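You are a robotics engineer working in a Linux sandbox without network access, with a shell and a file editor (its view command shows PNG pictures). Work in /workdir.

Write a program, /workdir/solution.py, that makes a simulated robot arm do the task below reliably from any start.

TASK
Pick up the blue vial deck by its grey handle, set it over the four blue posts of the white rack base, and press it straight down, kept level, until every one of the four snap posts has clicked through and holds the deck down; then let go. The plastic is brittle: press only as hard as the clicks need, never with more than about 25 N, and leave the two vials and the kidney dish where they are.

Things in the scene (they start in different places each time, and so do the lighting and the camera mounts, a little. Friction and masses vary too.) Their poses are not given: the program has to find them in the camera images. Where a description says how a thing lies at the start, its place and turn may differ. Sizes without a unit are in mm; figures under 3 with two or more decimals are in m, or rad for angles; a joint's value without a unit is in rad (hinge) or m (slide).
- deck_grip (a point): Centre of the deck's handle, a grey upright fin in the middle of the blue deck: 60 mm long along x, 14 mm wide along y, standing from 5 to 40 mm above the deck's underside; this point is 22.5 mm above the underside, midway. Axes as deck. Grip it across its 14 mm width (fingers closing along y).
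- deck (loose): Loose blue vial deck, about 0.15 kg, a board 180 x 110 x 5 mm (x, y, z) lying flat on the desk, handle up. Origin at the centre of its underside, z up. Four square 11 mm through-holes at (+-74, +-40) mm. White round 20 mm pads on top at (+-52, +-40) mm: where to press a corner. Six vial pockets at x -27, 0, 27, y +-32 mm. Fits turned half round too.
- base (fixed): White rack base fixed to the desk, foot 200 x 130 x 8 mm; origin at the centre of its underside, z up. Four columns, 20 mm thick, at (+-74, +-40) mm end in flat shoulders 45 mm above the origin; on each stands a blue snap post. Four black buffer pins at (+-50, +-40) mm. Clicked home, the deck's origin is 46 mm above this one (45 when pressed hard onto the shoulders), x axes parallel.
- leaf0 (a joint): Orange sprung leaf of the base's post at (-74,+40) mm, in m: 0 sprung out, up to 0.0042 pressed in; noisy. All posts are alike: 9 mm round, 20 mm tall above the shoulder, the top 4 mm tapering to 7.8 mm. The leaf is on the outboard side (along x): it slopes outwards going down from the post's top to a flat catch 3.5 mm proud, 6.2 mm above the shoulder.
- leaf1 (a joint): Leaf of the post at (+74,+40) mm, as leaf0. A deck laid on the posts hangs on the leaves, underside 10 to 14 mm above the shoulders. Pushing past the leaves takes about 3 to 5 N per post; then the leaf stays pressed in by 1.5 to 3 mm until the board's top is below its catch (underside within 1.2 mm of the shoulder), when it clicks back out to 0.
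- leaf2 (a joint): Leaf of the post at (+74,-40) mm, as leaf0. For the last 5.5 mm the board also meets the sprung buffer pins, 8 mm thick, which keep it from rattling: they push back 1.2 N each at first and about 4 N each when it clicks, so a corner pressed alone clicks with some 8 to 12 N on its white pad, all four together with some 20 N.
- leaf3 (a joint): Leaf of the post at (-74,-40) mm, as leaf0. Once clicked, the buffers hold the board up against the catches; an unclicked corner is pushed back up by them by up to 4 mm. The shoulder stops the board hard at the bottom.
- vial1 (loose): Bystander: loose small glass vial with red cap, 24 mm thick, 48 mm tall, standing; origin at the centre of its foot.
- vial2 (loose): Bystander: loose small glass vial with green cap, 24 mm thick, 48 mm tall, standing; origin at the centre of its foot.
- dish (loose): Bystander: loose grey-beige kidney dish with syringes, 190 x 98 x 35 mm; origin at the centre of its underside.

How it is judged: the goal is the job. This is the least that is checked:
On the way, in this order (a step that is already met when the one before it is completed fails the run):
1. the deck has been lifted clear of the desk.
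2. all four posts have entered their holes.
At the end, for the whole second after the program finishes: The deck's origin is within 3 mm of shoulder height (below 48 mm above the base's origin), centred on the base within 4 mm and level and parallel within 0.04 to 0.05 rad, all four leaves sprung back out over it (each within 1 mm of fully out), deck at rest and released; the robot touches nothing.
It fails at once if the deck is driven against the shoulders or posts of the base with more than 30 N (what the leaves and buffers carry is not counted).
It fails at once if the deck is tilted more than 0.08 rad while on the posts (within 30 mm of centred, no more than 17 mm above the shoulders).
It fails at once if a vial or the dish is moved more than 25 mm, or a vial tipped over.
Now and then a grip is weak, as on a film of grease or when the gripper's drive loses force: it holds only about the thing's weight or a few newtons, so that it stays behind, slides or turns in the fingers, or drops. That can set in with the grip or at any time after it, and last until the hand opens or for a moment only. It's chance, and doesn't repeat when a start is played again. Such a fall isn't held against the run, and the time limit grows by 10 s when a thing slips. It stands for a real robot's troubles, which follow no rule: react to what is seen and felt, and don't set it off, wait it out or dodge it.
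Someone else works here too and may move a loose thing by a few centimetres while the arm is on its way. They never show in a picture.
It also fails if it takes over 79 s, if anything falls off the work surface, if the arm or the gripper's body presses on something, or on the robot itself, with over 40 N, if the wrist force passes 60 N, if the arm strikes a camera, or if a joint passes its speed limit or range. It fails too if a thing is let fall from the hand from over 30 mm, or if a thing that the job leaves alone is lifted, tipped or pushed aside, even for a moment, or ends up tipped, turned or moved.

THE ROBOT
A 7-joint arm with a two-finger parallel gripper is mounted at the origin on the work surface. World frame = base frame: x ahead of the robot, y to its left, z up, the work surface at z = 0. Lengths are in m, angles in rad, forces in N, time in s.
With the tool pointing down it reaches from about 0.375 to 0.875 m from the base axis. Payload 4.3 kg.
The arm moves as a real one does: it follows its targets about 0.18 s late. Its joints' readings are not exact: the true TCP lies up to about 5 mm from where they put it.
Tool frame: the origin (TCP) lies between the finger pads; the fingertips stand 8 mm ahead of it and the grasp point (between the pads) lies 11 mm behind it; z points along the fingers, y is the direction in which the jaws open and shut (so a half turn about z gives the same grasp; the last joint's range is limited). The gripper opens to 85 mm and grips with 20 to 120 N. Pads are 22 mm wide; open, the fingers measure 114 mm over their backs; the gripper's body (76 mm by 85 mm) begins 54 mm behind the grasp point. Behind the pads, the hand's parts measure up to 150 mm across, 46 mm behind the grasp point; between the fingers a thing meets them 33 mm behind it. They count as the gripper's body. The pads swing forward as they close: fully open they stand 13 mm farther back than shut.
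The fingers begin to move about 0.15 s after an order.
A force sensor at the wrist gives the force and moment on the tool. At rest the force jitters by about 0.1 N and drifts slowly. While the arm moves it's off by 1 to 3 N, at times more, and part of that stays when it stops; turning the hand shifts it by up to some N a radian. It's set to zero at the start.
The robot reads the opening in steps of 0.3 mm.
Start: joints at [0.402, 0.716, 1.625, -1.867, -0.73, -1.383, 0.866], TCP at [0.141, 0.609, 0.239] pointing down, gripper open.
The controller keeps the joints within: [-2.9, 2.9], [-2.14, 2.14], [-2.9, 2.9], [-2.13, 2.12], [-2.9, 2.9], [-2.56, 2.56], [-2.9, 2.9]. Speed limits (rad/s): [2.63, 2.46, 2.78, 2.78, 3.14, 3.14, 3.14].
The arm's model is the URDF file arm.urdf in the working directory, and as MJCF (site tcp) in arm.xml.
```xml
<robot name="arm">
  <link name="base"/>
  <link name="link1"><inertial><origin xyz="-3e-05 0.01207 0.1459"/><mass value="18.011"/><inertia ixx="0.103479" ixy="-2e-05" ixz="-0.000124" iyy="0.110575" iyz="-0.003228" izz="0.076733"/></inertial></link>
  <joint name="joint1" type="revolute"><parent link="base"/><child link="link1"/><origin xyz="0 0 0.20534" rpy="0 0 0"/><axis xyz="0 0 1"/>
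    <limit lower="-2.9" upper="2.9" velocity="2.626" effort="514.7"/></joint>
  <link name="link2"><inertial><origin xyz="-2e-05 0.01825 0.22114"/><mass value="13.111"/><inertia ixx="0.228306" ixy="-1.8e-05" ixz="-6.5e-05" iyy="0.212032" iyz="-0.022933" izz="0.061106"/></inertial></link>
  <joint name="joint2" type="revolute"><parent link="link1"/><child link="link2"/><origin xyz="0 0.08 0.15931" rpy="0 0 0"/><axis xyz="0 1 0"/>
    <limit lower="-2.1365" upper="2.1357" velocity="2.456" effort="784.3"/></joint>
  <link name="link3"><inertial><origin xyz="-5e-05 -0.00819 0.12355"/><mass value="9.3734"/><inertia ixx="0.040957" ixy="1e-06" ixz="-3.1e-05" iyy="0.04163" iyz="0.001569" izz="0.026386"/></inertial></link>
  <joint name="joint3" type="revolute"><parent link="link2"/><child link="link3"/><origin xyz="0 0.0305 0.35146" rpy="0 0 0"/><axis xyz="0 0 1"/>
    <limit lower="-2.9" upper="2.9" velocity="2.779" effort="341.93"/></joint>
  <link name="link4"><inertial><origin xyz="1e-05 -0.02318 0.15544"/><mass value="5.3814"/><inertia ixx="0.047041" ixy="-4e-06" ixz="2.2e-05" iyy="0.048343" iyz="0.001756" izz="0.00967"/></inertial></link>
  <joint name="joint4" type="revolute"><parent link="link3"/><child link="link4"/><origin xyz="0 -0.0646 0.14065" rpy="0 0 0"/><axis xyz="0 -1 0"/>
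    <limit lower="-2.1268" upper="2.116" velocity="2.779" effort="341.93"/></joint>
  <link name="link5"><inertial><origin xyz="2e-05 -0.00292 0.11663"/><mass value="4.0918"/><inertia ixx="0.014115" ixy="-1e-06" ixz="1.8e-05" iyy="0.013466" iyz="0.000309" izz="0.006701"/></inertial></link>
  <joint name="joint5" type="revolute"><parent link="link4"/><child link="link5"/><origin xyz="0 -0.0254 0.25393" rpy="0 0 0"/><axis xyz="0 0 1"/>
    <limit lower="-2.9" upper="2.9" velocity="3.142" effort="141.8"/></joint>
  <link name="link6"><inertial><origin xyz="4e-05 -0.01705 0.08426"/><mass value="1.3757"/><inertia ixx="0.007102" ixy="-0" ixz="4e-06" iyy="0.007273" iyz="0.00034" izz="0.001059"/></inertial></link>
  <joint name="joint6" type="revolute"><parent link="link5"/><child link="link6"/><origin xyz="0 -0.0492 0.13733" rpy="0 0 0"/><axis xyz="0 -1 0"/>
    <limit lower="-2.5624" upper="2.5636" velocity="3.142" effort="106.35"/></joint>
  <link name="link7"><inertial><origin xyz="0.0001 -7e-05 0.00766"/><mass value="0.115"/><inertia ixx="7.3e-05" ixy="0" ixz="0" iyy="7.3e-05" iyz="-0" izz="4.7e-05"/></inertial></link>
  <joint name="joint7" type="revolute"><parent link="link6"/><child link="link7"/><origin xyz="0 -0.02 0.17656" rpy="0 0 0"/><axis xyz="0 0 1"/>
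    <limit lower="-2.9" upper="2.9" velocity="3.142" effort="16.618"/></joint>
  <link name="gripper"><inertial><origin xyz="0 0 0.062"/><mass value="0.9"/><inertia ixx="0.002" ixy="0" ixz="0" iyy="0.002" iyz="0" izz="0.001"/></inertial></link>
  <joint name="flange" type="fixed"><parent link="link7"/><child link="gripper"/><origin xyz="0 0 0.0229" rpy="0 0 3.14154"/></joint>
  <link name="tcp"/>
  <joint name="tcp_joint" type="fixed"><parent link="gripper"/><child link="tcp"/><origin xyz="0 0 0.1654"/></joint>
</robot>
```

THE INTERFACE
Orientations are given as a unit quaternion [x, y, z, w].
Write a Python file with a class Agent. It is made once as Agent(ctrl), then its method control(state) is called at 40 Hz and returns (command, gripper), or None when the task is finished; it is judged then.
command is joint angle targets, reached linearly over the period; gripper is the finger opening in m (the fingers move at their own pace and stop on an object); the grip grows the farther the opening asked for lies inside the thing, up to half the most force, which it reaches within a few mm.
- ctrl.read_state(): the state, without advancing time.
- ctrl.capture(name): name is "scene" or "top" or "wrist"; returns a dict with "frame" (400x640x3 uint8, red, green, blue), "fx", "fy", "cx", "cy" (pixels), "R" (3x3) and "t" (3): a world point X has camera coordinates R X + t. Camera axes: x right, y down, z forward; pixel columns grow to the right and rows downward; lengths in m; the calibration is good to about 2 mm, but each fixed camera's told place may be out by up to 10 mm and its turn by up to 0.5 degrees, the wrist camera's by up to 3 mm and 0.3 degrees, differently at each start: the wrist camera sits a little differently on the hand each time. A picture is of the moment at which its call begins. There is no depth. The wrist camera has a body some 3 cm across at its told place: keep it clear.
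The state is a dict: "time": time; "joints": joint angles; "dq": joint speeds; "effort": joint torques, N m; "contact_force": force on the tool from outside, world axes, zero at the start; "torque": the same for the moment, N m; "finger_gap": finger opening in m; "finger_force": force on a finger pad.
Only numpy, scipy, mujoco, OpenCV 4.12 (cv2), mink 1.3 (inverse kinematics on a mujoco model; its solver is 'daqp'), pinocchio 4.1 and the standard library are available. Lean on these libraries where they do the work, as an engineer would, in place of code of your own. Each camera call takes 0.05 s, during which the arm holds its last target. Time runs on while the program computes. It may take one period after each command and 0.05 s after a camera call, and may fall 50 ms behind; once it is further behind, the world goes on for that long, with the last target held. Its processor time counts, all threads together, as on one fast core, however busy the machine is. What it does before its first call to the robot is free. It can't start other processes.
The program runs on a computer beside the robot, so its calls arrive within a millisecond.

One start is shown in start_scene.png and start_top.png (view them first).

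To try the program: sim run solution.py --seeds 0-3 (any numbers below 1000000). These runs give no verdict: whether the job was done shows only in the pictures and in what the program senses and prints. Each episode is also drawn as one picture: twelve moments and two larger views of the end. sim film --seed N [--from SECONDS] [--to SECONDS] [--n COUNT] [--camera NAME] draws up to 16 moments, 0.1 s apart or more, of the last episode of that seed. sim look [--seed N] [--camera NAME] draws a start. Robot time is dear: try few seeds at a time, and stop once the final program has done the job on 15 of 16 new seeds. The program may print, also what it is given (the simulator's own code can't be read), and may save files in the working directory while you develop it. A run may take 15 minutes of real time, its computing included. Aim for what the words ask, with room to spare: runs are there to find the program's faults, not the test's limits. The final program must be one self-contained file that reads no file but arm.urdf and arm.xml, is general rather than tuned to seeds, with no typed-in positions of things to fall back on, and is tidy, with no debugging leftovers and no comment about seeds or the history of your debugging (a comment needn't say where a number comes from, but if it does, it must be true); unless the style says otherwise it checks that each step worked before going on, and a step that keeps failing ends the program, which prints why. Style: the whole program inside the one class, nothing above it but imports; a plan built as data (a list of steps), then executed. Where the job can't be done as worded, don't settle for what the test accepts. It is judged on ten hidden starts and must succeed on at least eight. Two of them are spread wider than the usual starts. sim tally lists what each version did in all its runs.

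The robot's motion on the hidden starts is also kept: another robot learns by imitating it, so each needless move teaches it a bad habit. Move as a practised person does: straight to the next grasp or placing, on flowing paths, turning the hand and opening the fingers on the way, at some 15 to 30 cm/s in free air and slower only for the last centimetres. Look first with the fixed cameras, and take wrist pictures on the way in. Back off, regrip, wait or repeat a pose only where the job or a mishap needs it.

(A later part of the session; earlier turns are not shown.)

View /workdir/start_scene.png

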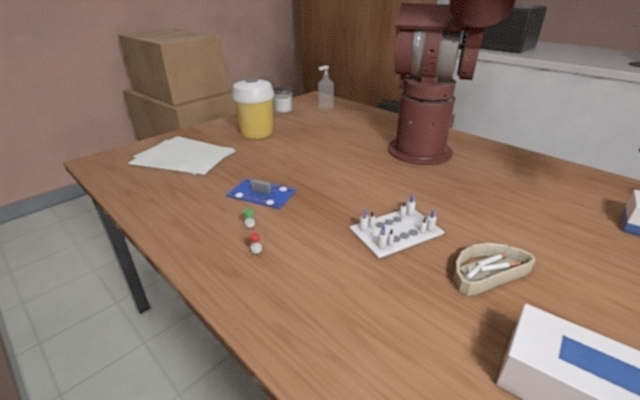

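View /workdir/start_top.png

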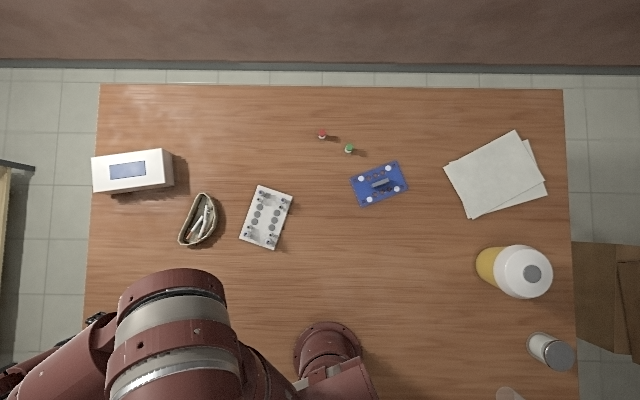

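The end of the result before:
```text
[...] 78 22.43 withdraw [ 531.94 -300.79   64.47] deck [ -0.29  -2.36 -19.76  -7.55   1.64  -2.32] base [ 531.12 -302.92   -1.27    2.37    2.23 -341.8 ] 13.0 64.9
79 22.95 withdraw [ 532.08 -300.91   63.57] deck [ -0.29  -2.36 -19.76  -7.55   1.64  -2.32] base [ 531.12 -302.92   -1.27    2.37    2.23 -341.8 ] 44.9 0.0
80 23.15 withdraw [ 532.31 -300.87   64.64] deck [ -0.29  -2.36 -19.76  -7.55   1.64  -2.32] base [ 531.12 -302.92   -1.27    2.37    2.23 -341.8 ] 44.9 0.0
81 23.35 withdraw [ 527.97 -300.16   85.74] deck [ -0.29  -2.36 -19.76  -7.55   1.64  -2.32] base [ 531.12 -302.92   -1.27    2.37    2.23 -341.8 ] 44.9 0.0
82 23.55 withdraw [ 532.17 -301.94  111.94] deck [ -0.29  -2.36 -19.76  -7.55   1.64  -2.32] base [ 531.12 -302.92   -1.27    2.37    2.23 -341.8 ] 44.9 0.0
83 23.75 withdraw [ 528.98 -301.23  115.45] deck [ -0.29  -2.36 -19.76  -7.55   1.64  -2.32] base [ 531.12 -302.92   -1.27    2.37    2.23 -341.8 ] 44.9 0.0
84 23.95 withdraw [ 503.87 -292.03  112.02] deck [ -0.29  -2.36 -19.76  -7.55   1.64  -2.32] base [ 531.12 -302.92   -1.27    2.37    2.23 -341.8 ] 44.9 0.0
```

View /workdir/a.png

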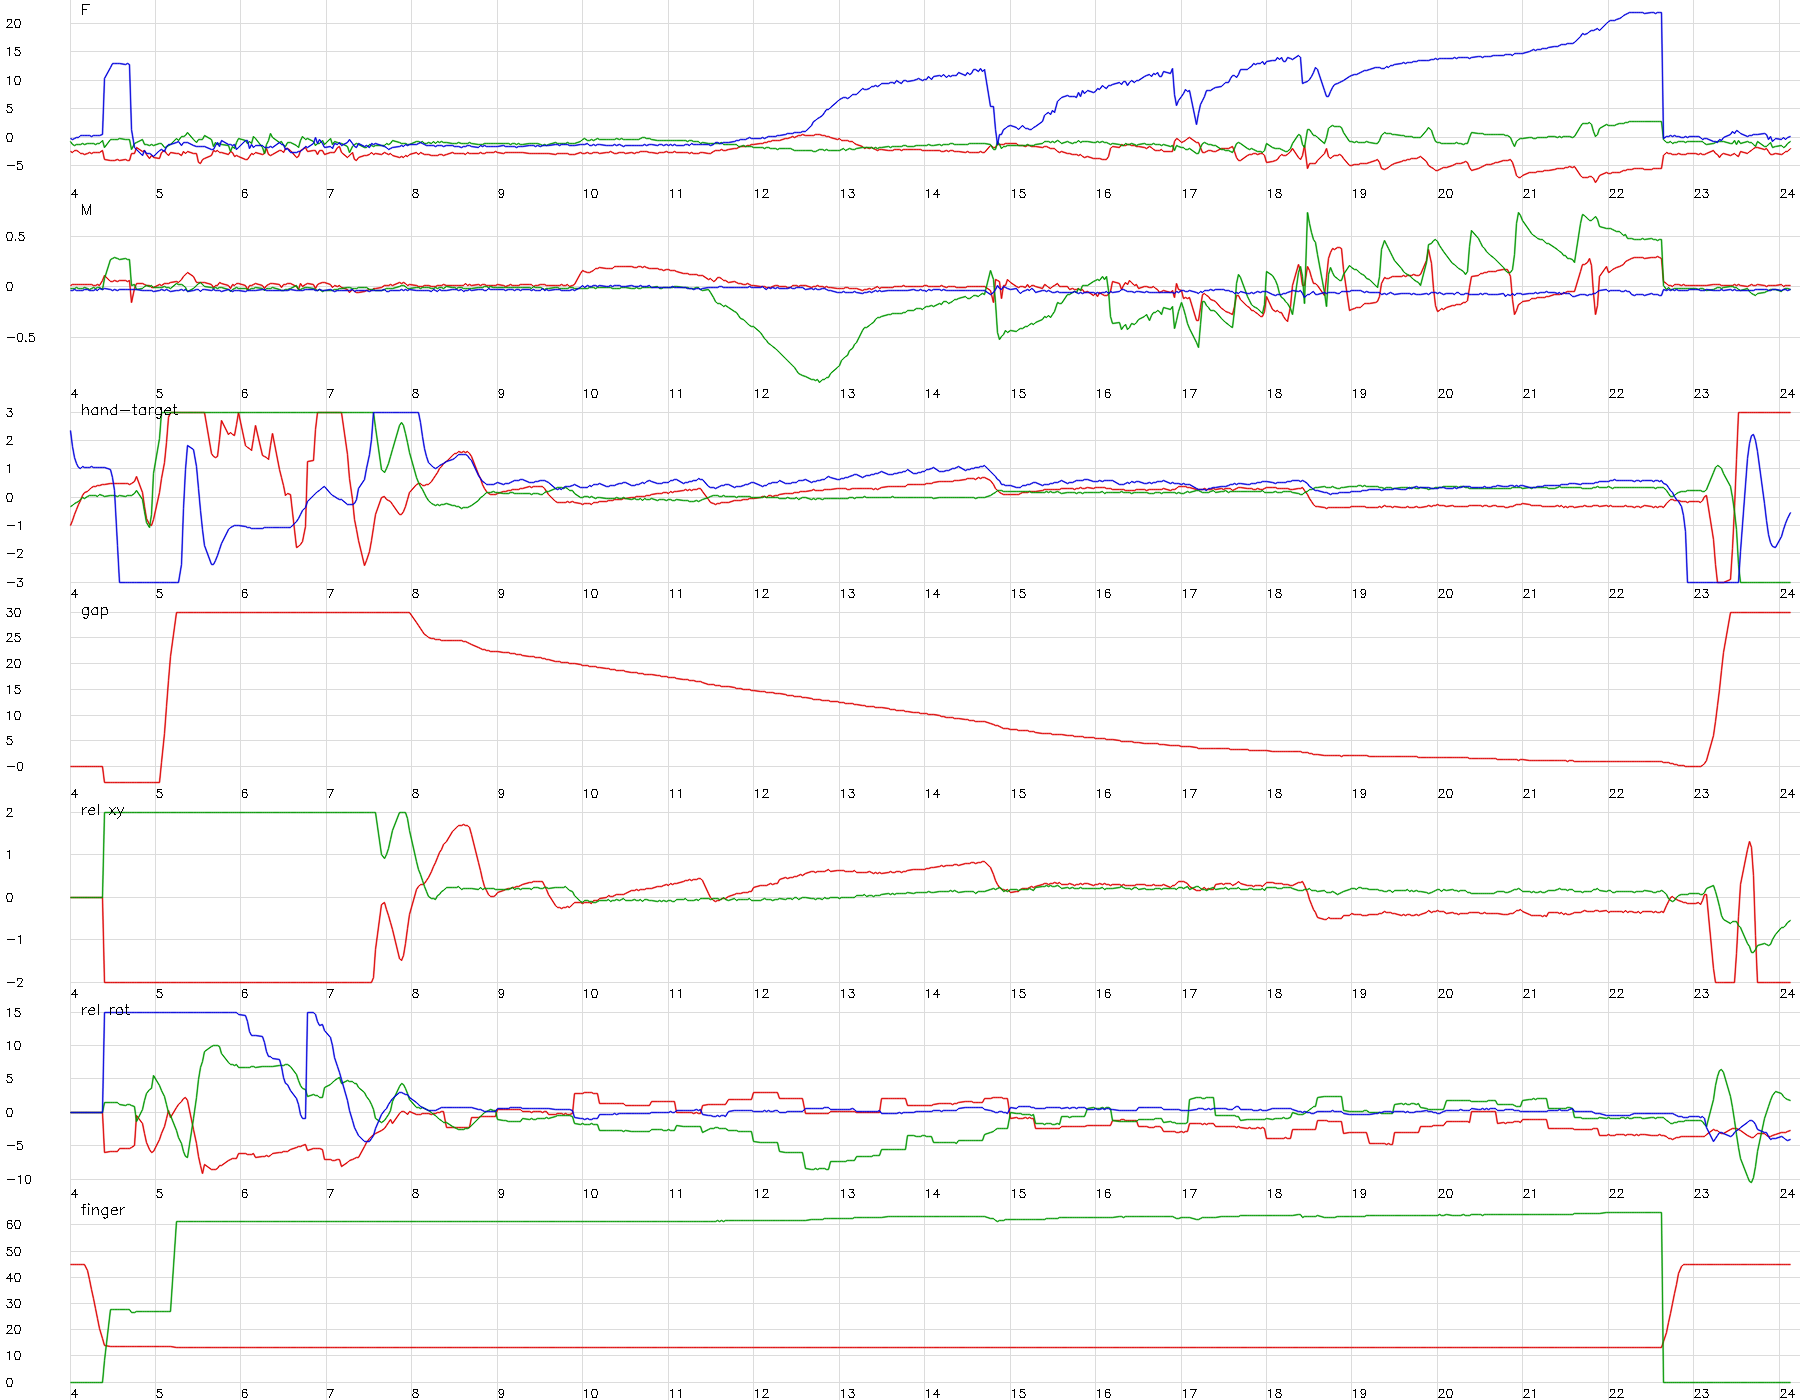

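```bash
cd /workdir; python3 - <<'E'
import sys;sys.path.insert(0,'dev')
from L import *
S,F=load(2)
sheet(F,[29,32,35,38,45,52,55,60,65,68,70,72,73,74,75,76,77,78,79,82,84],'b.png',3,(75,145,230,445),3)
E
python3 dev/L.py 2 16 23.2 >/dev/null
```

View /workdir/b.png

View /workdir/pics/film_4_2.png

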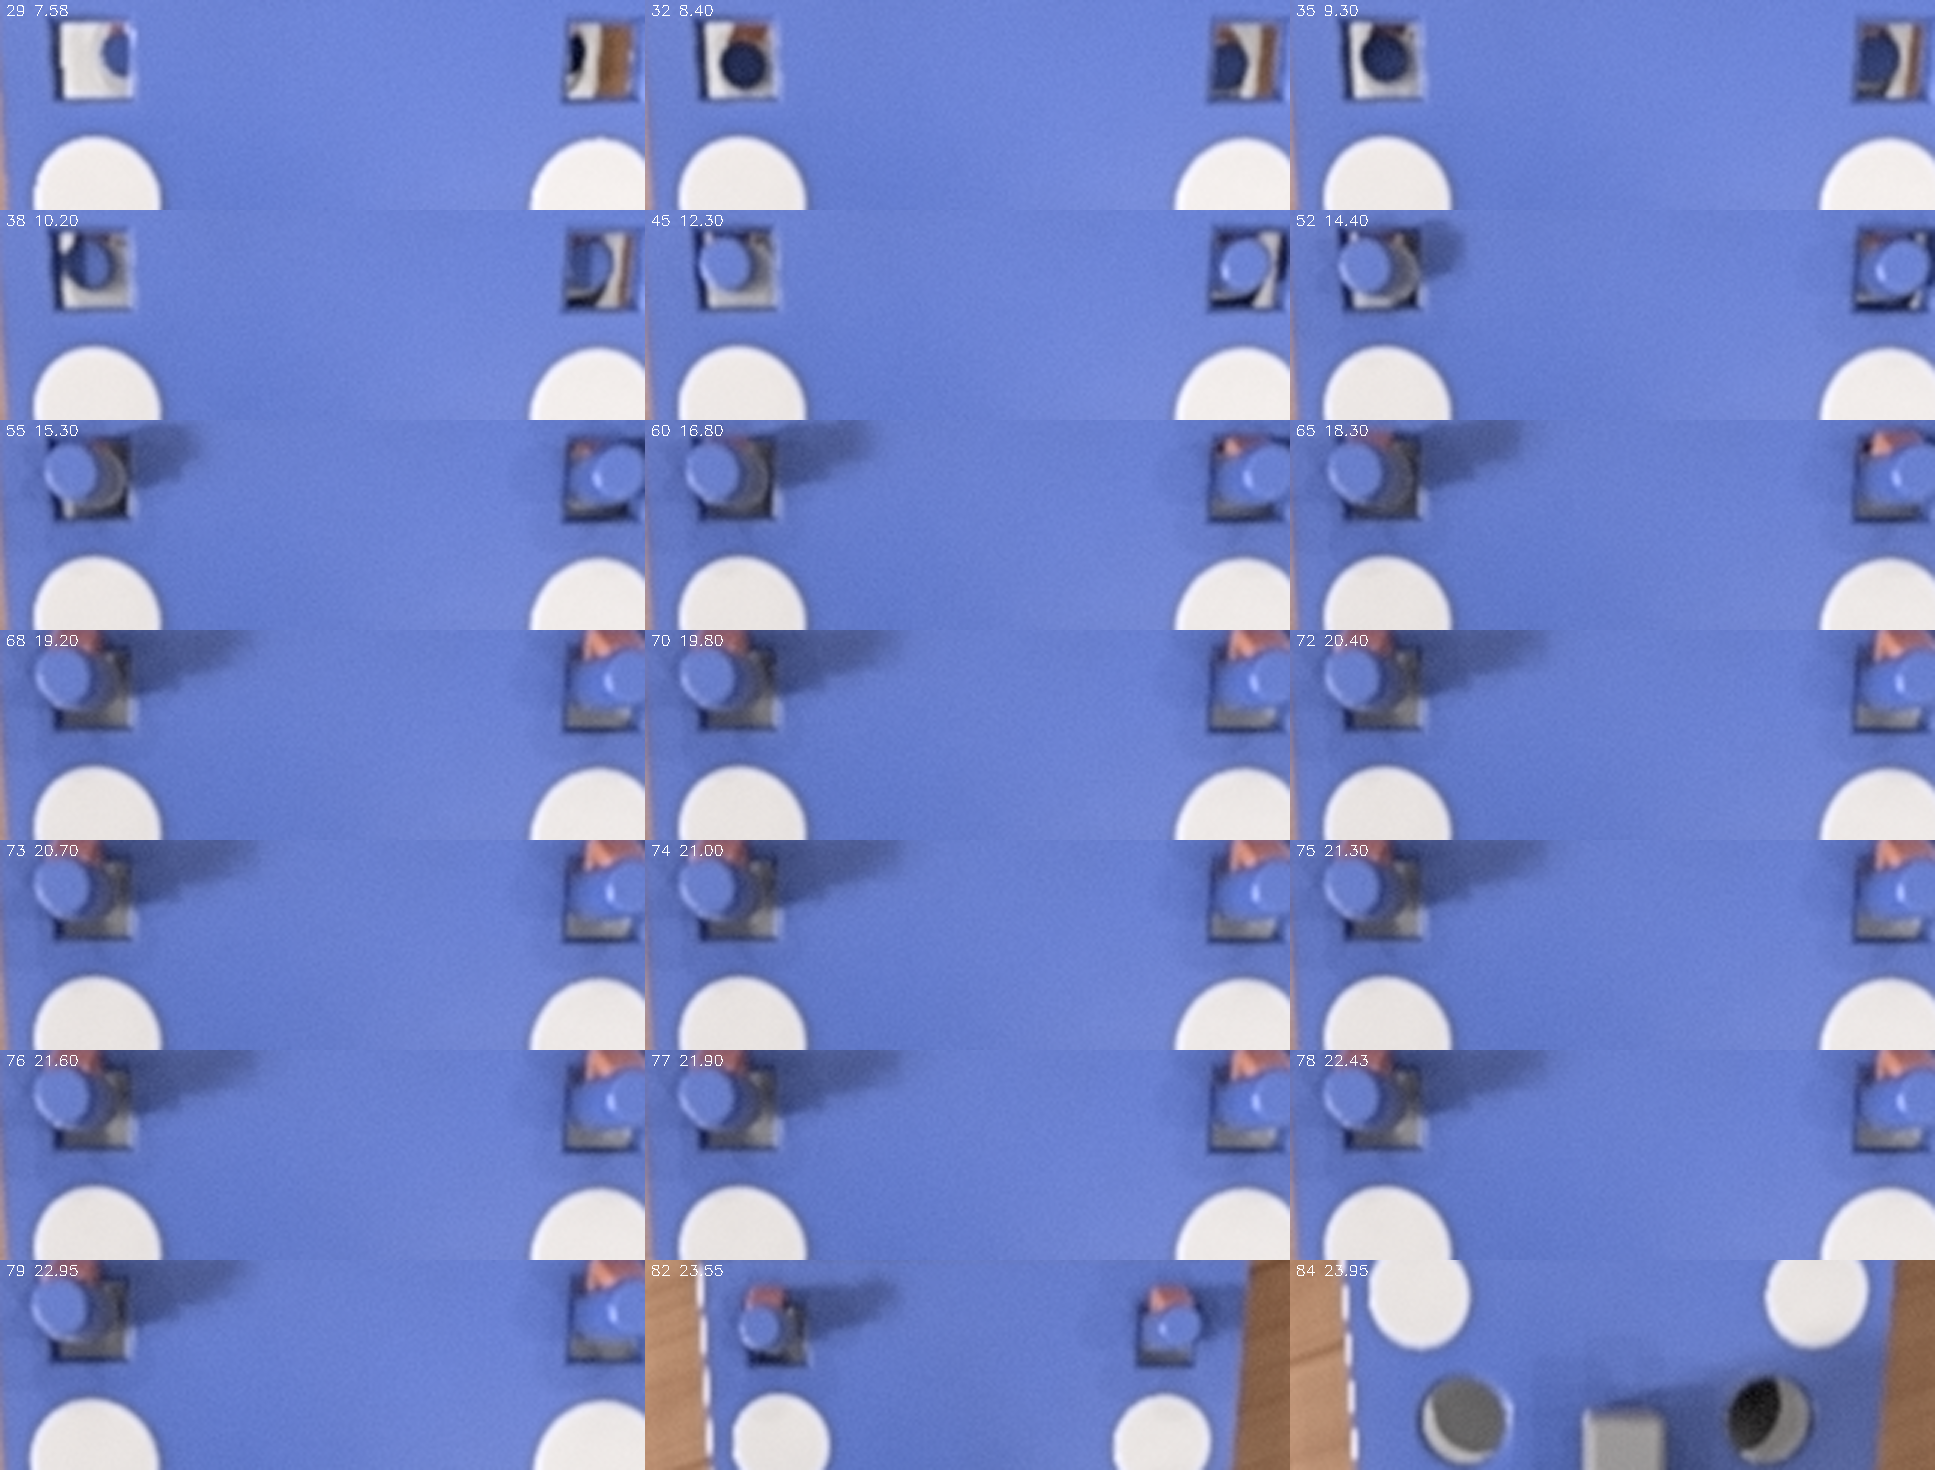

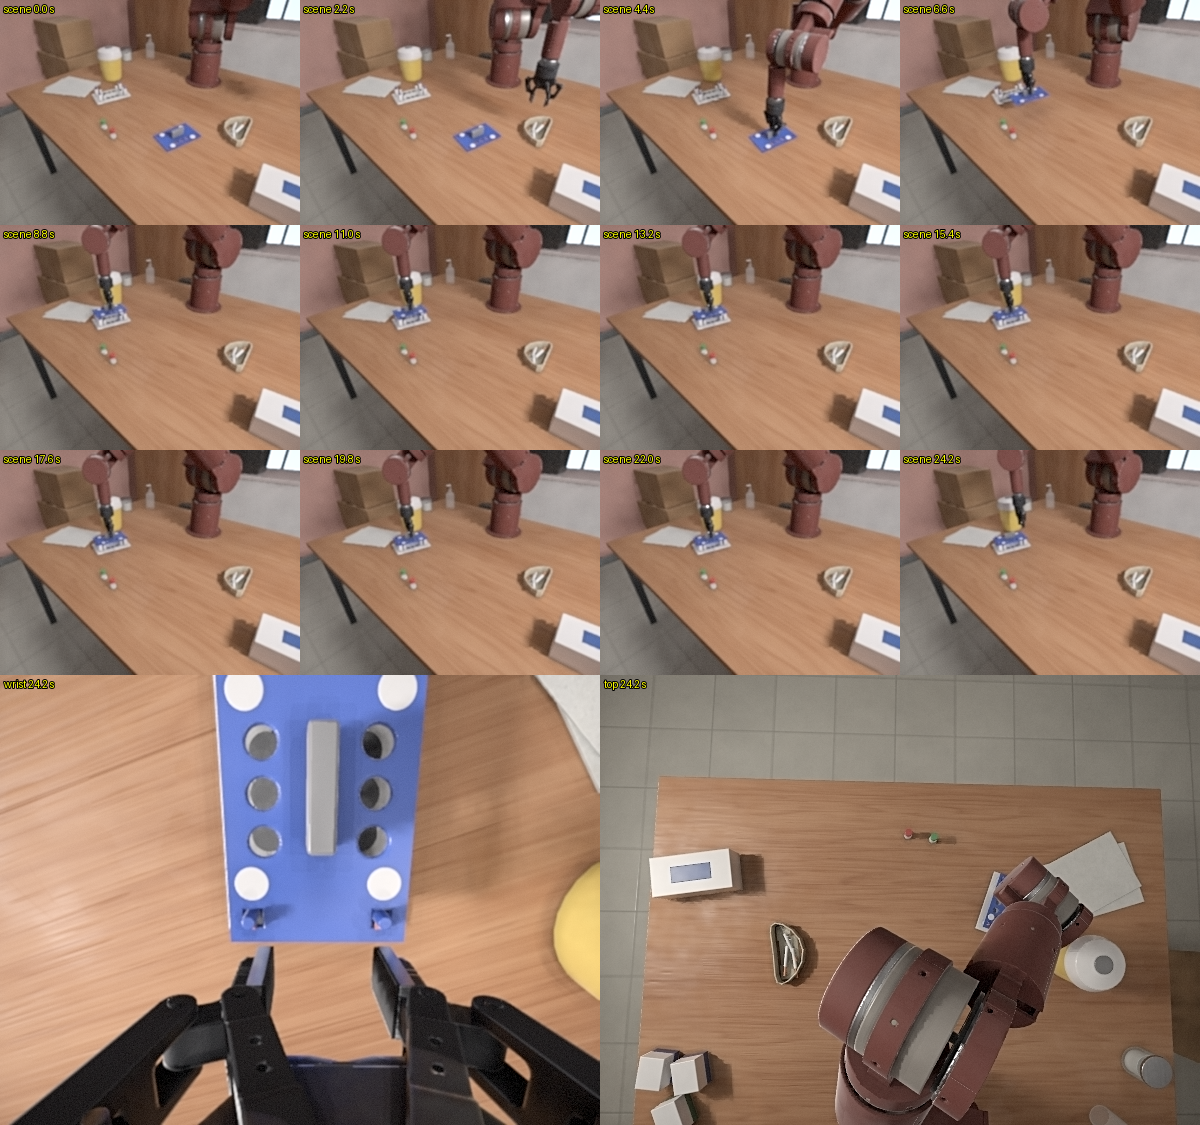

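```bash
cd /workdir; python3 - <<'E'
s=open('solution.py').read()
def between(a,b,new):
    global s
    i=s.index(a);j=s.index(b,i);s=s[:i]+new+s[j:]
between('class Agent:','    # ---- targets','''class Agent:
    """Snaps the vial deck onto the rack base.

    A fixed camera finds both parts roughly. On the way, the wrist camera fits their contours: the deck
    on the desk, the deck in the hand and the base. As one camera measures both the held deck and the
    base, the errors of its mount and of the arm largely cancel. The press is governed by force.

    Poses are 4x4 matrices. A target is (x, y, z, yaw, lean about x, lean about y, angle of joint 3).
    Each step is a generator of commands that returns None, or the reason why it failed.
    """

    # Step, the steps that put things right if it fails, the step to go on with after them.
    PLAN = [
        ("survey", [], "survey"),
        ("reach", ["find_deck"], "reach"),
        ("grip", ["let_go", "find_deck"], "reach"),
        ("carry", ["set_down", "let_go", "find_deck"], "reach"),
        ("lower", [], "carry"),
        ("press", ["let_go", "find_deck"], "reach"),
        ("let_go", [], "let_go"),
        ("check_seated", ["find_deck"], "reach"),
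        ("check_clicks", ["press_corners"], "check_seated"),
        ("withdraw", [], "withdraw"),
    ]
    TRIES = 4

    PERIOD = 0.025
    CORNERS = np.array([(-1, 1), (1, 1), (1, -1), (-1, -1)])
    FRONT = CORNERS[:, 0] > 0  # the corners under the wrist camera
    POSTS = CORNERS * (0.074, 0.040)
    PADS = np.c_[CORNERS * (0.052, 0.040), np.full(4, 0.0054)]
    HALF_SIZE = {"deck": (0.090, 0.055), "base": (0.100, 0.065)}
    BOARD, FOOT, SHOULDER, POST_TOP = 0.005, 0.008, 0.045, 0.065
    DECK_WEIGHT = 1.5
    GRIP_HEIGHT = 0.019  # TCP above the deck's underside
    CARRY_HEIGHT = 0.085  # deck's underside above the desk
    OPEN, LIGHT, FIRM = 0.045, 0.013, 0.005
    PRESS_LIMIT, CORNER_FORCE, BUMP_FORCE = 23.0, 14.0, 18.0
    ELBOW = -0.4  # keeps joint 4 within its range over the whole reach
    DOWN = np.diag([1.0, -1.0, -1.0, 1.0])

    def __init__(self, ctrl):
        cv2.setNumThreads(1)
        self.ctrl = ctrl
        model = mujoco.MjModel.from_xml_path("arm.xml")
        self.planned = mink.Configuration(model)
        self.sensed = mink.Configuration(model)
        self.limits = [mink.ConfigurationLimit(model, min_distance_from_limits=0.02)]
        self.hand_task = mink.FrameTask("tcp", "site", 1.0, 0.5)
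        self.elbow_task = mink.PostureTask(model, [0, 0, 0.01, 0, 0, 0, 0])
        self.edges = self.model_edges()
        self.tone = (np.arange(256, dtype=np.float32) / 255) ** 1.4
        self.state = self.target = self.grasp_yaw = self.place_yaw = None
        self.opening = self.OPEN
        self.deck = self.base = None  # in the world
        self.deck_seen = -np.inf
        self.rest = None  # where the deck lay on the desk
        self.grasp = self.DOWN @ self.pose((0, 0, -self.GRIP_HEIGHT))  # the deck in the hand, as intended
        self.held = self.gripped = None  # the deck in the hand: now, and when the fingers closed
        self.base_view = self.base_covariance = None  # hand pose and covariance at the last sighting
        self.skew = 0.0  # error of the wrist camera's heading
        self.unloaded = 0.0  # vertical force reading with the deck hanging free
        self.deepest = None  # heights of the deck's corners at the end of the press
        self.unclicked = np.ones(4, bool)
        self.script = self.execute()

    def control(self, state):
        self.state = state
        return next(self.script, None)

    def execute(self):
        self.planned.update(self.state["joints"])
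        self.target = self.coordinates(self.hand(), 0.0)
        self.target[6] = self.state["joints"][2]
        names = [name for name, _, _ in self.PLAN]
        failures = dict.fromkeys(names, 0)
        index = 0
        while index < len(self.PLAN):
            name, remedies, resume = self.PLAN[index]
            fault = yield from getattr(self, name)()
            if fault is None:
                index += 1
                continue
            print(f"{self.state['time']:.1f} s, {name}: {fault}")
            failures[name] += 1
            if failures[name] == self.TRIES:
                print(f"Giving up: {name} failed {self.TRIES} times.")
                return
            for remedy in remedies:
                fault = yield from getattr(self, remedy)()
                if fault:
                    print(f"Giving up: {remedy}: {fault}.")
                    return
            index = names.index(resume)
        print("The deck is clicked home.")

    # ---- steps

    def survey(self):
        for camera in ("top", "scene"):
            shot = self.capture(camera)
            self.deck = self.search(shot, "deck") if self.deck is None else self.deck
            self.base = self.search(shot, "base") if self.base is None else self.base
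            yield self.command(self.target)
            if self.deck is not None and self.base is not None:
                self.rest = self.deck
                return None
        return "the fixed cameras do not show both deck and base"

    def reach(self):
        self.choose_turns()
        goal, above = self.grasp_target(), self.grasp_target(0.07)
        offset = inv(self.deck) @ self.hand() @ self.grasp
        if norm(offset[:2, 3]) < 0.01 and self.angle(offset) < 0.2:
            legs = [(goal, 0.12, 0)]
        else:
            legs = self.rise_to(above[2]) + [(above, 0.29, 0.2), (goal, 0.13, 0.55)]

        def watch():
            self.track_deck(self.capture("wrist"))
            near = norm(self.target[:3] - self.grasp_target()[:3]) < 0.08
            return "lost sight of the deck" if near and self.state["time"] - self.deck_seen > 0.4 else None

        fault = yield from self.glide(legs, self.grasp_target, watch, (np.inf, 8))
        if fault is None:
            yield from self.wait(1.0, lambda: norm(self.hand()[:3, 3] - self.target[:3]) < 0.003)
        return fault

    def grip(self):
        """Close lightly: the pads swing forward under load, and a firm grip would jam the deck on the desk."""
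        if not self.track_deck(self.capture("wrist")) or norm((self.grasp_target() - self.target)[:3]) > 0.005:
            return "the handle is not between the fingers"
        self.unloaded = self.state["contact_force"][2] - self.DECK_WEIGHT
        self.opening = self.LIGHT
        yield from self.wait(0.6, lambda: self.state["finger_force"] > 5 and self.holding())
        if not (self.holding() and self.track_deck(self.capture("wrist"))):
            return "the fingers did not close on the handle"
        self.held = self.gripped = inv(self.hand()) @ self.deck
        if self.on_desk():
            self.rest = self.deck
            self.grasp[1, 3] = self.held[1, 3]
        return None

    def carry(self):
        if self.on_posts():
            return None
        start = self.target[2]
        legs = self.rise_to(start + self.CARRY_HEIGHT - self.clearance())
        beside = (inv(self.base) @ self.deck)[:2, 3]
        if norm(beside) < 0.1:  # the deck hides the posts: come in from the side
            side = np.copysign(0.11, (inv(self.base) @ self.rest)[1, 3])
            legs.append((self.place_target(self.CARRY_HEIGHT, side), 0.25, 0.2))
        legs.append((self.place_target(self.CARRY_HEIGHT), 0.25, 0.4 if self.on_desk() else 0.2))
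        legs.append((self.place_target(self.POST_TOP + 0.006), 0.03, 0.35))

        def watch():
            if self.hand()[2, 3] > start + 0.001:
                self.opening = self.FIRM
            shot = self.capture("wrist")
            self.track_deck(shot)
            self.track_base(shot)
            return self.slip(0.010, 0.15)

        return self.slip(0.010, 0.15) or (yield from self.glide(
            legs, lambda: self.place_target(self.POST_TOP + 0.006), watch, (10, 5), handover=0.35))

    def lower(self):
        """Ease the holes over the posts' tips, waiting above them until the arm is lined up."""
        self.opening = self.FIRM
        if np.sqrt(self.predict_base(self.hand())[1][:2, :2].trace()) > 0.002:
            return "the posts were not seen well enough"
        deadline = self.state["time"] + 8
        for tick in itertools.count(1):
            if tick % 10 == 0:
                self.track_deck(self.capture("wrist"))
            holes = self.holes(self.hand() @ self.held)
            gap, miss = holes[:, 2].mean(), abs(holes[:, :2]).max()
            if gap > 0.023:
                self.unloaded += 0.1 * np.clip(self.load(), -2, 2)
            if gap < 0.017:
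                return None
            if self.load() > 6 or self.state["time"] > deadline:
                return "the posts did not enter the holes"
            if fault := self.slip(0.010, 0.15):
                return fault
            speed = np.interp(gap, [0.024, 0.035], [0.0035, 0.025])
            if 0.0215 < gap < 0.026:
                speed *= np.interp(miss, [0.0007, 0.0013], [1, 0])
            step = 0.15 * (self.place_target(self.SHOULDER + gap) - self.target)
            step[2] = -speed * self.PERIOD
            yield self.command(self.target + step)

    def press(self):
        """Press level until a little past the clicks of the two leaves in view, within the force limit."""
        self.opening = self.FIRM
        deadline, bottom, peak = self.state["time"] + 15, -np.inf, 0.0
        for tick in itertools.count(1):
            hand, load = self.hand(), self.load()
            gap, peak = self.holes(hand @ self.held)[:, 2].mean(), max(peak, load)
            if hand[2, 3] < bottom or load > self.PRESS_LIMIT or self.state["time"] > deadline:
                break
            if tick % 8 == 0:
                shot = self.capture("wrist")
                self.track_deck(shot)
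                if (inv(self.gripped) @ self.held)[2, 3] > 0.002 or not self.holding():
                    return "the fingers slide on the handle"
                if gap < 0.006 and self.leaves_out(shot).all():
                    bottom = max(bottom, hand[2, 3] - 0.0007)
            speed = np.interp(gap, [0.003, 0.010], [0.0018, 0.008])
            speed *= np.interp(load, [15, self.PRESS_LIMIT], [1, 0.2])
            step = self.up(-speed * self.PERIOD)
            if gap < 0.007:
                step[4:6] = 0.05 * (self.place_target(self.SHOULDER) - self.target)[4:6]
            yield self.command(self.target + step)
        self.deepest = yield from self.corner_heights()
        print(f"Pressed with {max(peak, self.load()):.1f} N.")
        return None if self.deepest is not None else "lost sight of the deck"

    def let_go(self):
        self.opening, self.held = self.OPEN, None
        opened = yield from self.wait(1.0, lambda: self.state["finger_gap"] > 0.022)
        return None if opened else "the fingers do not open"

    def check_seated(self):
        """The released deck must be past the leaves' slopes. A corner that springs up to the level of
        the catches has been below them, so its leaf has clicked, even where the camera cannot see it."""
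        heights = yield from self.corner_heights()
        if heights is None or not self.on_posts() or heights.mean() > 0.008:
            return "the deck is not down on the buffers"
        print("Corners sprang back by", np.round(1000 * (heights - self.deepest), 1), "mm.")
        self.unclicked = (heights < self.deepest + 0.0002) | (heights > min(heights.min() + 0.002, 0.004))
        return None

    def check_clicks(self):
        shot = self.capture("wrist")
        self.track_deck(shot)
        self.unclicked[self.FRONT] = ~self.leaves_out(shot)
        yield self.command(self.target)
        return f"{self.unclicked.sum()} of the posts may not have clicked" if self.unclicked.any() else None

    def withdraw(self):
        return (yield from self.glide(self.rise_to(self.grasp_target(0.06)[2])))

    # ---- remedies

    def find_deck(self):
        """Look from where the hand is, then from higher up, then with the fixed cameras."""
        for legs in ([], self.rise_to(0.22)):
            yield from self.glide(legs)
            if self.track_deck(self.capture("wrist")):
                return None
        for camera in ("top", "scene"):
            deck = self.search(self.capture(camera), "deck")
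            if deck is not None:
                self.deck = deck
                return None
        return "no camera shows the deck handle up"

    def set_down(self):
        """If the deck still hangs in the fingers, take it back to where it lay."""
        def watch():
            self.track_deck(self.capture("wrist"))
            return "the deck is down" if self.on_desk() or not self.holding() else None

        def over_rest(height):
            return self.coordinates(self.rest @ self.pose((0, 0, height)) @ inv(self.held), self.target[3])

        if watch() or self.on_posts():
            return None
        self.rest = self.facing(self.rest, self.deck)
        legs = [(over_rest(0.005), 0.15, 0.3)]
        if norm((self.deck - self.rest)[:2, 3]) > 0.02:
            legs[:0] = (self.rise_to(self.target[2] + self.CARRY_HEIGHT - self.clearance())
                        + [(over_rest(self.CARRY_HEIGHT), 0.25, 0)])
        if (yield from self.glide(legs, lambda: over_rest(0.005), watch)) is None:
            yield from self.push(0.008, 4.0, 0.008)
        return None

    def press_corners(self):
        """Press the white pad of each doubtful corner with the shut fingertips."""
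        def over(pad, height):
            tool = self.deck @ self.pose(pad + (0, 0, 0.008 + height - self.GRIP_HEIGHT)) @ inv(self.grasp)
            return self.coordinates(tool, self.target[3])

        for corner in np.flatnonzero(self.unclicked):
            pad = self.PADS[corner]
            yield from self.glide(self.rise_to(over(pad, 0.045)[2]))
            self.opening = 0.0
            if fault := (yield from self.glide([(over(pad, 0.045), 0.2, 0), (over(pad, 0.005), 0.08, 0.2)])):
                return fault
            if (yield from self.push(0.018, self.CORNER_FORCE, 0.004)):
                self.deepest[corner] = -np.inf
        yield from self.glide(self.rise_to(self.grasp_target(0.04)[2]))
        self.opening = self.OPEN
        return (yield from self.glide([(self.grasp_target(0.04), 0.2, 0)]))

''')
between('    def grasp_target','    # ---- motion','''    def grasp_target(self, standoff=0.0):
        deck = self.deck
        if self.on_desk():
            deck = self.pose(deck[:3, 3], (0, 0, self.yaw(deck)))
        return self.coordinates(deck @ self.pose((0, 0, standoff)) @ inv(self.grasp), self.grasp_yaw)

    def place_target(self, height, side=0.0):
        return self.coordinates(self.base @ self.pose((0, side, height)) @ inv(self.held), self.place_yaw)

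    def rise_to(self, height):
        """The leg straight up to a height, if the hand is below it."""
        return [(self.target + self.up(height - self.target[2]), 0.2, 0)] if height > self.target[2] else []

    # ---- what is seen and felt

    def hand(self):
        self.sensed.update(self.state["joints"])
        return self.sensed.get_transform_frame_to_world("tcp", "site").as_matrix()

    def load(self):
        return self.state["contact_force"][2] - self.unloaded

    def holding(self):
        return 0.011 < self.state["finger_gap"] < 0.017

    def slip(self, distance, angle):
        if not self.holding() or self.state["time"] - self.deck_seen > 1.0:
            return "the deck has left the fingers"
        moved = inv(self.gripped) @ self.held
        if norm(moved[:3, 3]) > distance or self.angle(moved) > angle:
            return "the deck has slipped in the fingers"
        return None

    def holes(self, deck):
        """Where the deck's holes are from the centres of their posts' shoulders."""
        relative = inv(self.base) @ deck
        return self.POSTS @ relative[:3, :2].T + relative[:3, 3] - np.c_[self.POSTS, np.full(4, self.SHOULDER)]

    def clearance(self):
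        """Height of the deck's lowest corner."""
        return self.deck[2, 3] - abs(self.deck[2, :2]) @ self.HALF_SIZE["deck"]

    def on_desk(self):
        return self.deck[2, 3] < 0.010 and self.tilt(self.deck) < 0.08

    def on_posts(self):
        holes = self.holes(self.deck)
        return abs(holes[:, :2]).max() < 0.004 and holes[:, 2].max() < 0.018

    def corner_heights(self):
        """Heights of the deck's corners above the shoulders, averaged over a few pictures."""
        heights = []
        for _ in range(3):
            yield self.command(self.target)
            if self.track_deck(self.capture("wrist")):
                heights.append(self.holes(self.deck)[:, 2])
        return np.mean(heights, axis=0) if heights else None

    def leaves_out(self, shot):
        """For each front post, whether its orange leaf overhangs the blue board beyond the hole."""
        return self.overhang(shot) > 0.0008

    def overhang(self, shot):
        beyond, across = np.meshgrid(np.arange(0.0056, 0.0100, 0.0002), (-0.001, 0, 0.001))
        lengths = []
        for x, y in self.POSTS[self.FRONT]:
            strip = np.c_[x + beyond.ravel(), y + across.ravel(), np.full(beyond.size, self.BOARD)]
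            blueness = self.sample(shot, self.project(shot, self.deck, strip)[None])[0, :, 0]
            lengths.append((blueness < 0).sum() * 0.0002 / len(beyond))
        return np.array(lengths)

''')
between('    def glide','    @staticmethod\n    def progress','''    def glide(self, legs, goal=None, watch=None, every=(8, 8), handover=0.0):
        """Blend legs (waypoint, top speed, seconds of overlap with the leg before) into one motion.

        The path bends to follow `goal()`, the latest idea of its last waypoint. `watch()` takes a picture
        after `every` so many commands (far from the end, near it); a fault it returns brakes the arm.
        `handover` ends the motion that many seconds early, for the next step to carry on without a stop.
        """
        start = last = self.target
        moves, total = [], 0.0
        for point, speed, overlap in legs:
            step = point - last
            cruise = max(norm(step[:3]) / speed, abs(step[3]) / 1.1, norm(step[4:6]) / 0.6, abs(step[6]) / 0.8)
            ramp = np.clip(cruise, 0.35, 0.7)
            begin = max(total - overlap, 0.0)
            total = max(total, begin + max(cruise, ramp) + ramp)
            middle = (point[:2] + last[:2]) / 2
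            radius = min(0.5, (norm(point[:2]) + norm(last[:2])) / 2)
            bow = middle * max(radius / norm(middle) - 1, 0)  # keeps the path away from the robot's foot
            moves.append((step, bow, begin, max(cruise, ramp), ramp))
            last = point
        shift, eased = np.zeros(7), np.zeros(7)
        clock, pace, pending, ticks, fault = 0.0, 1.0, 0.0, 0, None
        while clock < total - handover or (pending > 0.0005 and not handover):
            periods, ticks = 1, ticks + 1
            due = every[int(norm((last - self.target)[:2]) < 0.25)]
            if watch and not fault and ticks >= due - 1:
                periods = 2  # the commands before and after a picture make up for the time it takes
                if ticks >= due:
                    fault, ticks = watch(), 0
            if clock > 0.6 and norm(self.state["contact_force"]) > self.BUMP_FORCE:
                return "the hand met something on the way"
            wanted = goal() - last if goal and not fault else eased
            eased = eased + 0.15 * periods * (wanted - eased)
            shift = shift + 0.15 * periods * (eased - shift)
            pending = norm((wanted - shift)[:4] * (1, 1, 1, 0.05))
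            go_on = not fault and (pending < 0.008 or total - clock > 0.9)
            pace += 0.25 * (go_on - pace)
            clock += pace * periods * self.PERIOD
            target = start + shift
            for step, bow, begin, cruise, ramp in moves:
                share = self.progress(clock - begin, cruise, ramp)
                target[:3] += share * step[:3]
                target[:2] += 4 * share * (1 - share) * bow
                target[3:] += self.progress(1.25 * (clock - begin), cruise, ramp) * step[3:]
            yield self.command(target)
            if fault and pace < 0.05:
                break
        return fault

''')
between('    def settle','    # ---- vision','''    def push(self, depth, force, speed):
        """Go straight down, slowing as the force builds. True if it is reached within the depth."""
        yield from self.wait(0.2)
        zero, bottom = self.state["contact_force"][2], self.target[2] - depth
        while self.target[2] > bottom:
            share = (self.state["contact_force"][2] - zero) / force
            if share > 1:
                return True
            yield self.command(self.target - self.up(speed * np.interp(share, [0.3, 1], [1, 0.25]) * self.PERIOD))
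        return False

''')
between('    def model_edges','    @staticmethod\n    def project','''    def model_edges(self):
        """Contour points of each part, as rows of: x, y, outward normal (2), z, the range (2) of the line
        of sight's outward slope in which the point lies on the silhouette, and the image layer that shows it."""
        def outline(name, *rest):
            hx, hy = self.HALF_SIZE[name]
            return ([(x, s * hy, 0, s, *rest) for s in (-1, 1) for x in np.arange(0.004 - hx, hx - 0.003, 0.004)]
                    + [(s * hx, y, s, 0, *rest) for s in (-1, 1) for y in np.arange(0.004 - hy, hy - 0.003, 0.004)])

        def circles(centres, radius, sign, count, *rest):
            angles = np.linspace(0, 2 * np.pi, count, endpoint=False)
            return [(x + radius * c, y + radius * s, sign * c, sign * s, *rest)
                    for x, y in centres for c, s in zip(np.cos(angles), np.sin(angles))]

        return {"deck": np.array(outline("deck", self.BOARD, 0, np.inf, 0)
                                 + outline("deck", 0, -np.inf, 0, 0)
                                 + circles(self.PADS[:, :2], 0.010, -1, 24, self.PADS[0, 2], -np.inf, np.inf, 0)),
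                "base": np.array(outline("base", self.FOOT, 0, np.inf, 1)
                                 + circles(self.POSTS, 0.0039, 1, 40, self.POST_TOP, 0.15, np.inf, 0)
                                 + circles(self.POSTS, 0.0045, 1, 40, self.POST_TOP - 0.004, 0, 0.15, 0))}

    def contour(self, shot, name, pose):
        """The part's contour points, their normals and their image layers, as this camera sees them."""
        edges = self.edges[name]
        eye = inv(shot["view"] @ pose)[:3, 3]
        slope = ((edges[:, :2] - eye[:2]) * edges[:, 2:4]).sum(1) / (eye[2] - edges[:, 4])
        edges = edges[(edges[:, 5] <= slope) & (slope < edges[:, 6])]
        return edges[:, [0, 1, 4]], np.c_[edges[:, 2:4], np.zeros(len(edges))], edges[:, 7].astype(int)

''')
between('    def locate_deck','    # ---- geometry','''    def track_deck(self, shot):
        """Update the deck's pose: near where it is expected, else wherever its pads show. True if seen."""
        guess = self.deck if self.held is None else shot["hand"] @ self.held
        covariance = np.diag([0.01, 0.01, 0.005, 0.02, 0.02, 0.1]) ** 2

        def convincing(result):
            return result and len(result[2]) >= 70 and (result[2][:, 2] > self.BOARD).sum() >= 30

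        result = self.fit(shot, "deck", guess, covariance, (8, 4, 2))
        if not convincing(result):
            start = self.likeliest(shot, "deck", [guess] + self.poses_from_pads(shot))
            result = self.fit(shot, "deck", self.facing(start, guess), 9 * covariance, (8, 4, 2))
        if not convincing(result):
            return False
        self.deck, self.deck_seen = result[0], self.state["time"]
        if self.held is not None:
            moved = inv(guess) @ self.deck
            trust = 0.3 if norm(moved[:3, 3]) < 0.0007 and self.angle(moved) < 0.012 else 1.0
            self.held = self.held @ self.pose(trust * moved[:3, 3], trust * self.turn(moved))
        return True

    def predict_base(self, hand):
        """Where the base will appear from `hand`, and the covariance of that pose and of the skew.
        The errors of the arm and the camera make the base seem to drift as the hand moves."""
        if self.base_view is None:
            return self.base, np.diag([0.01, 0.01, 0.004, 0.007, 0.007, 0.04, 0.008]) ** 2
        travel = self.base[:3, :3].T @ (hand - self.base_view)[:3, 3]
        distance, angle = norm(travel), self.angle(inv(self.base_view) @ hand)
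        transition = np.eye(7)
        transition[:3, 6] = np.cross(travel, (0, 0, 1))
        drift = np.repeat([0.004 * distance + 0.004 * angle, 0.015 * distance + 0.005 * angle, 0.01 * distance],
                          (3, 3, 1))
        return (self.base @ self.pose(self.skew * transition[:3, 6]),
                transition @ self.base_covariance @ transition.T + np.diag(drift ** 2))

    def track_base(self, shot):
        """Kalman update of the base's pose from what the held deck leaves in view."""
        board = np.c_[self.CORNERS * np.add(self.HALF_SIZE["deck"], 0.002), np.full(4, self.BOARD)]
        cv2.fillConvexPoly(shot["layers"], self.project(shot, self.deck, board).astype(np.int32), (np.nan, np.nan))
        expected, covariance = self.predict_base(shot["hand"])
        guess, prior = expected, covariance[:6, :6]
        vague = prior[:2, :2].trace() > 0.002 ** 2
        if vague:
            grid = np.arange(-0.036, 0.037, 0.004)
            poses = np.tile(guess, (len(grid) ** 2, 1, 1))
            poses[:, :2, 3] += list(itertools.product(grid, grid))
            guess = self.likeliest(shot, "base", [guess, *poses])
        result = self.fit(shot, "base", guess, prior, (8, 4, 2) if vague else (4, 2))
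        if result is None:
            return
        pose, posterior, agreeing = result
        rims = agreeing[agreeing[:, 2] > self.SHOULDER]
        posts = sum((np.sign(rims[:, :2]) == corner).all(1).sum() >= 10 for corner in self.CORNERS)
        if posts >= (2 if vague else 1):
            moved, gain = inv(expected) @ pose, covariance[:, :6] @ inv(prior)
            self.skew += gain[6] @ np.r_[moved[:3, 3], self.turn(moved)]
            self.base, self.base_view = pose, shot["hand"]
            self.base_covariance = covariance + gain @ (posterior - prior) @ gain.T

''')
s=s.replace('''    @staticmethod
    def yaw(pose):''','''    @staticmethod
    def turn(pose):
        return Rotation.from_matrix(pose[:3, :3]).as_rotvec()

    def angle(self, pose):
        return norm(self.turn(pose))

    def facing(self, pose, other):
        """The pose, or its half-turned equivalent if that is nearer the other."""
        return pose if pose[:3, 0] @ other[:3, 0] >= 0 else pose @ self.pose(turn=(0, 0, np.pi))

    @staticmethod
    def yaw(pose):''')
s=s.replace("Rotation.from_matrix((upright @ self.pose(turn=(0, 0, -yaw)))[:3, :3]).as_rotvec()","self.turn(upright @ self.pose(turn=(0, 0, -yaw)))")
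s=s.replace("< -0.7 * norm(travel)","< -0.7 * max(norm(travel), 0.15)")
open('solution.py','w').write(s)
E
cat > dev/wrap.py <<'E'

import pickle as _pk, os as _os
_Base = Agent
class Agent(_Base):
    def __init__(s, c):
        super().__init__(c); s._n=len([f for f in _os.listdir('.') if f.startswith('log') and f.endswith('_00.pkl')]); s._k=0; s._f=open('log%d_00.pkl'%s._n,'wb'); s._tail=None
    def capture(s, name):
        if s._f.tell()>5e7: s._f.close(); s._k+=1; s._f=open('log%d_%02d.pkl'%(s._n,s._k),'wb')
        sh=super().capture(name); _pk.dump(('f',s.state['time'],name,{k:v for k,v in sh.items() if k!='layers'},s.state),s._f); s._f.flush(); return sh
    def rearlook(s):
        print('END %.1f'%s.state['time'],'skew %.1f'%(s.skew*1e3))
        if s.held is not None or not s.on_posts(): return
        sh=s.capture('wrist');s.track_deck(sh);f=s.overhang(sh);h=s.holes(s.deck)
        t=s.target.copy();t[:3]-=0.15*s.deck[:3,0];t[1]+=0.05 if t[1]<-0.2 else 0
        yield from s.glide([(t,.29,0)]); yield from s.wait(.2)
        sh=s.capture('wrist');ok=s.track_deck(sh);s.deck=s.deck@s.pose(turn=(0,0,np.pi))
        print('TRUTH overhang front',np.round(f*1e3,1),'rear',ok,np.round(s.overhang(sh)*1e3,1),'holes',np.round(h.mean(0)*1e3,2),np.round(h[:,2]*1e3,1))
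    def control(s, st):
        r=super().control(st)
        g=s.script.gi_yieldfrom
        if r is None:
            s._tail=s._tail or s.rearlook(); r=next(s._tail,None)
        _pk.dump(('s',st,s.target.copy(),r,g.__name__ if g else '',{k:getattr(s,k,None) for k in('deck','base','held')}),s._f); s._f.flush()
        return s.inject(r,g.__name__ if g else '') if r else r
    def inject(s,r,step): return r
E
sed -i 's#mv log$((s-$1)).pkl dev/L$s.pkl#cat log$((s-$1))_*.pkl > dev/L$s.pkl#' dev/run.sh; echo 'rm -f log*.pkl' >> dev/run.sh
cat > dev/t3.py <<'E'
from L import *
S,F=load(2);D={s[0]['time']:s[4] for s in S}
A.base=D[F[13][0]]['base'];A.held=D[F[13][0]]['held']
for i in range(14,84):
    sh=shot(F[i]);ok=A.track_deck(sh)
    if i<31:
        A.track_base(sh)
        if i>23:
            p,a,s,_=A.match(sh,'base',A.base,2);e=((A.project(sh,A.base,p)-s)*a).sum(1)
            print(i,v(A.base),'%.1f'%(A.skew*1e3),[(z,int((p[:,2]==z).sum()),round(float(np.median(e[p[:,2]==z])),2)) for z in np.unique(p[:,2]).tolist()])
    elif i>56: print(i,ok,A.overhang(sh)*1e3,A.holes(A.deck)[:,2]*1e3)
E
python3 dev/t3.py
```

```text
24 [ 550.   -300.      0.      0.      0.   -327.25] 0.0 [(0.008, 1, -1.43)]
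25 [ 530.08 -303.4    -1.52    1.45    2.42 -342.44] 0.0 [(0.008, 67, 0.07), (0.061, 5, 1.09), (0.065, 40, -0.0)]
26 [ 530.62 -303.18   -1.3     2.05    2.44 -341.63] -7.1 [(0.008, 65, 0.12), (0.061, 4, 1.04), (0.065, 55, -0.01)]
27 [ 531.11 -303.03   -1.37    2.71    2.36 -341.68] -7.7 [(0.008, 63, 0.15), (0.061, 4, 0.68), (0.065, 17, -0.36)]
28 [ 531.11 -303.03   -1.37    2.71    2.36 -341.68] -7.7 []
29 [ 531.11 -303.03   -1.37    2.71    2.36 -341.68] -7.7 []
30 [ 531.11 -303.03   -1.37    2.71    2.36 -341.68] -7.7 []
57 True [0. 0.] [5.69 5.8  5.88 5.77]
58 True [0. 0.] [5.1  5.39 5.38 5.09]
59 True [0. 0.] [4.59 4.76 4.96 4.8 ]
60 True [0. 0.] [4.29 4.5  4.57 4.36]
61 True [0.07 0.  ] [4.02 3.78 3.79 4.03]
62 True [0.13 0.13] [3.22 3.53 3.76 3.45]
63 True [0.2 0.2] [3.2  3.38 3.55 3.36]
64 True [0.27 0.27] [2.88 3.13 3.39 3.14]
65 True [0.27 0.53] [2.93 2.97 3.07 3.03]
66 True [2.93 3.2 ] [2.44 2.18 2.3  2.56]
67 True [3.   3.13] [2.17 2.05 2.32 2.44]
68 True [3.13 3.13] [1.98 2.   2.3  2.28]
69 True [3.13 3.2 ] [1.98 1.87 2.06 2.17]
70 True [3.2 3.2] [1.85 1.82 1.96 1.99]
71 True [3.2 3.2] [1.7  1.59 1.77 1.89]
72 True [3.2  3.27] [1.69 1.48 1.62 1.83]
73 True [3.27 3.33] [1.48 1.33 1.53 1.68]
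74 True [3.27 3.33] [1.33 1.21 1.35 1.48]
75 True [3.33 3.47] [1.13 1.05 1.36 1.44]
76 True [3.33 3.4 ] [0.9  1.08 1.33 1.15]
77 True [3.33 3.47] [0.88 1.03 1.29 1.15]
78 True [3.33 3.47] [0.91 1.01 1.25 1.15]
79 True [3.13 3.  ] [2.24 2.1  2.56 2.69]
80 True [3.13 3.2 ] [2.39 2.37 2.74 2.75]
81 True [2.93 2.67] [4.08 3.08 3.34 4.33]
82 True [2.53 2.8 ] [2.93 2.99 2.53 2.48]
83 True [2.53 2.53] [2.46 2.67 2.41 2.21]
```

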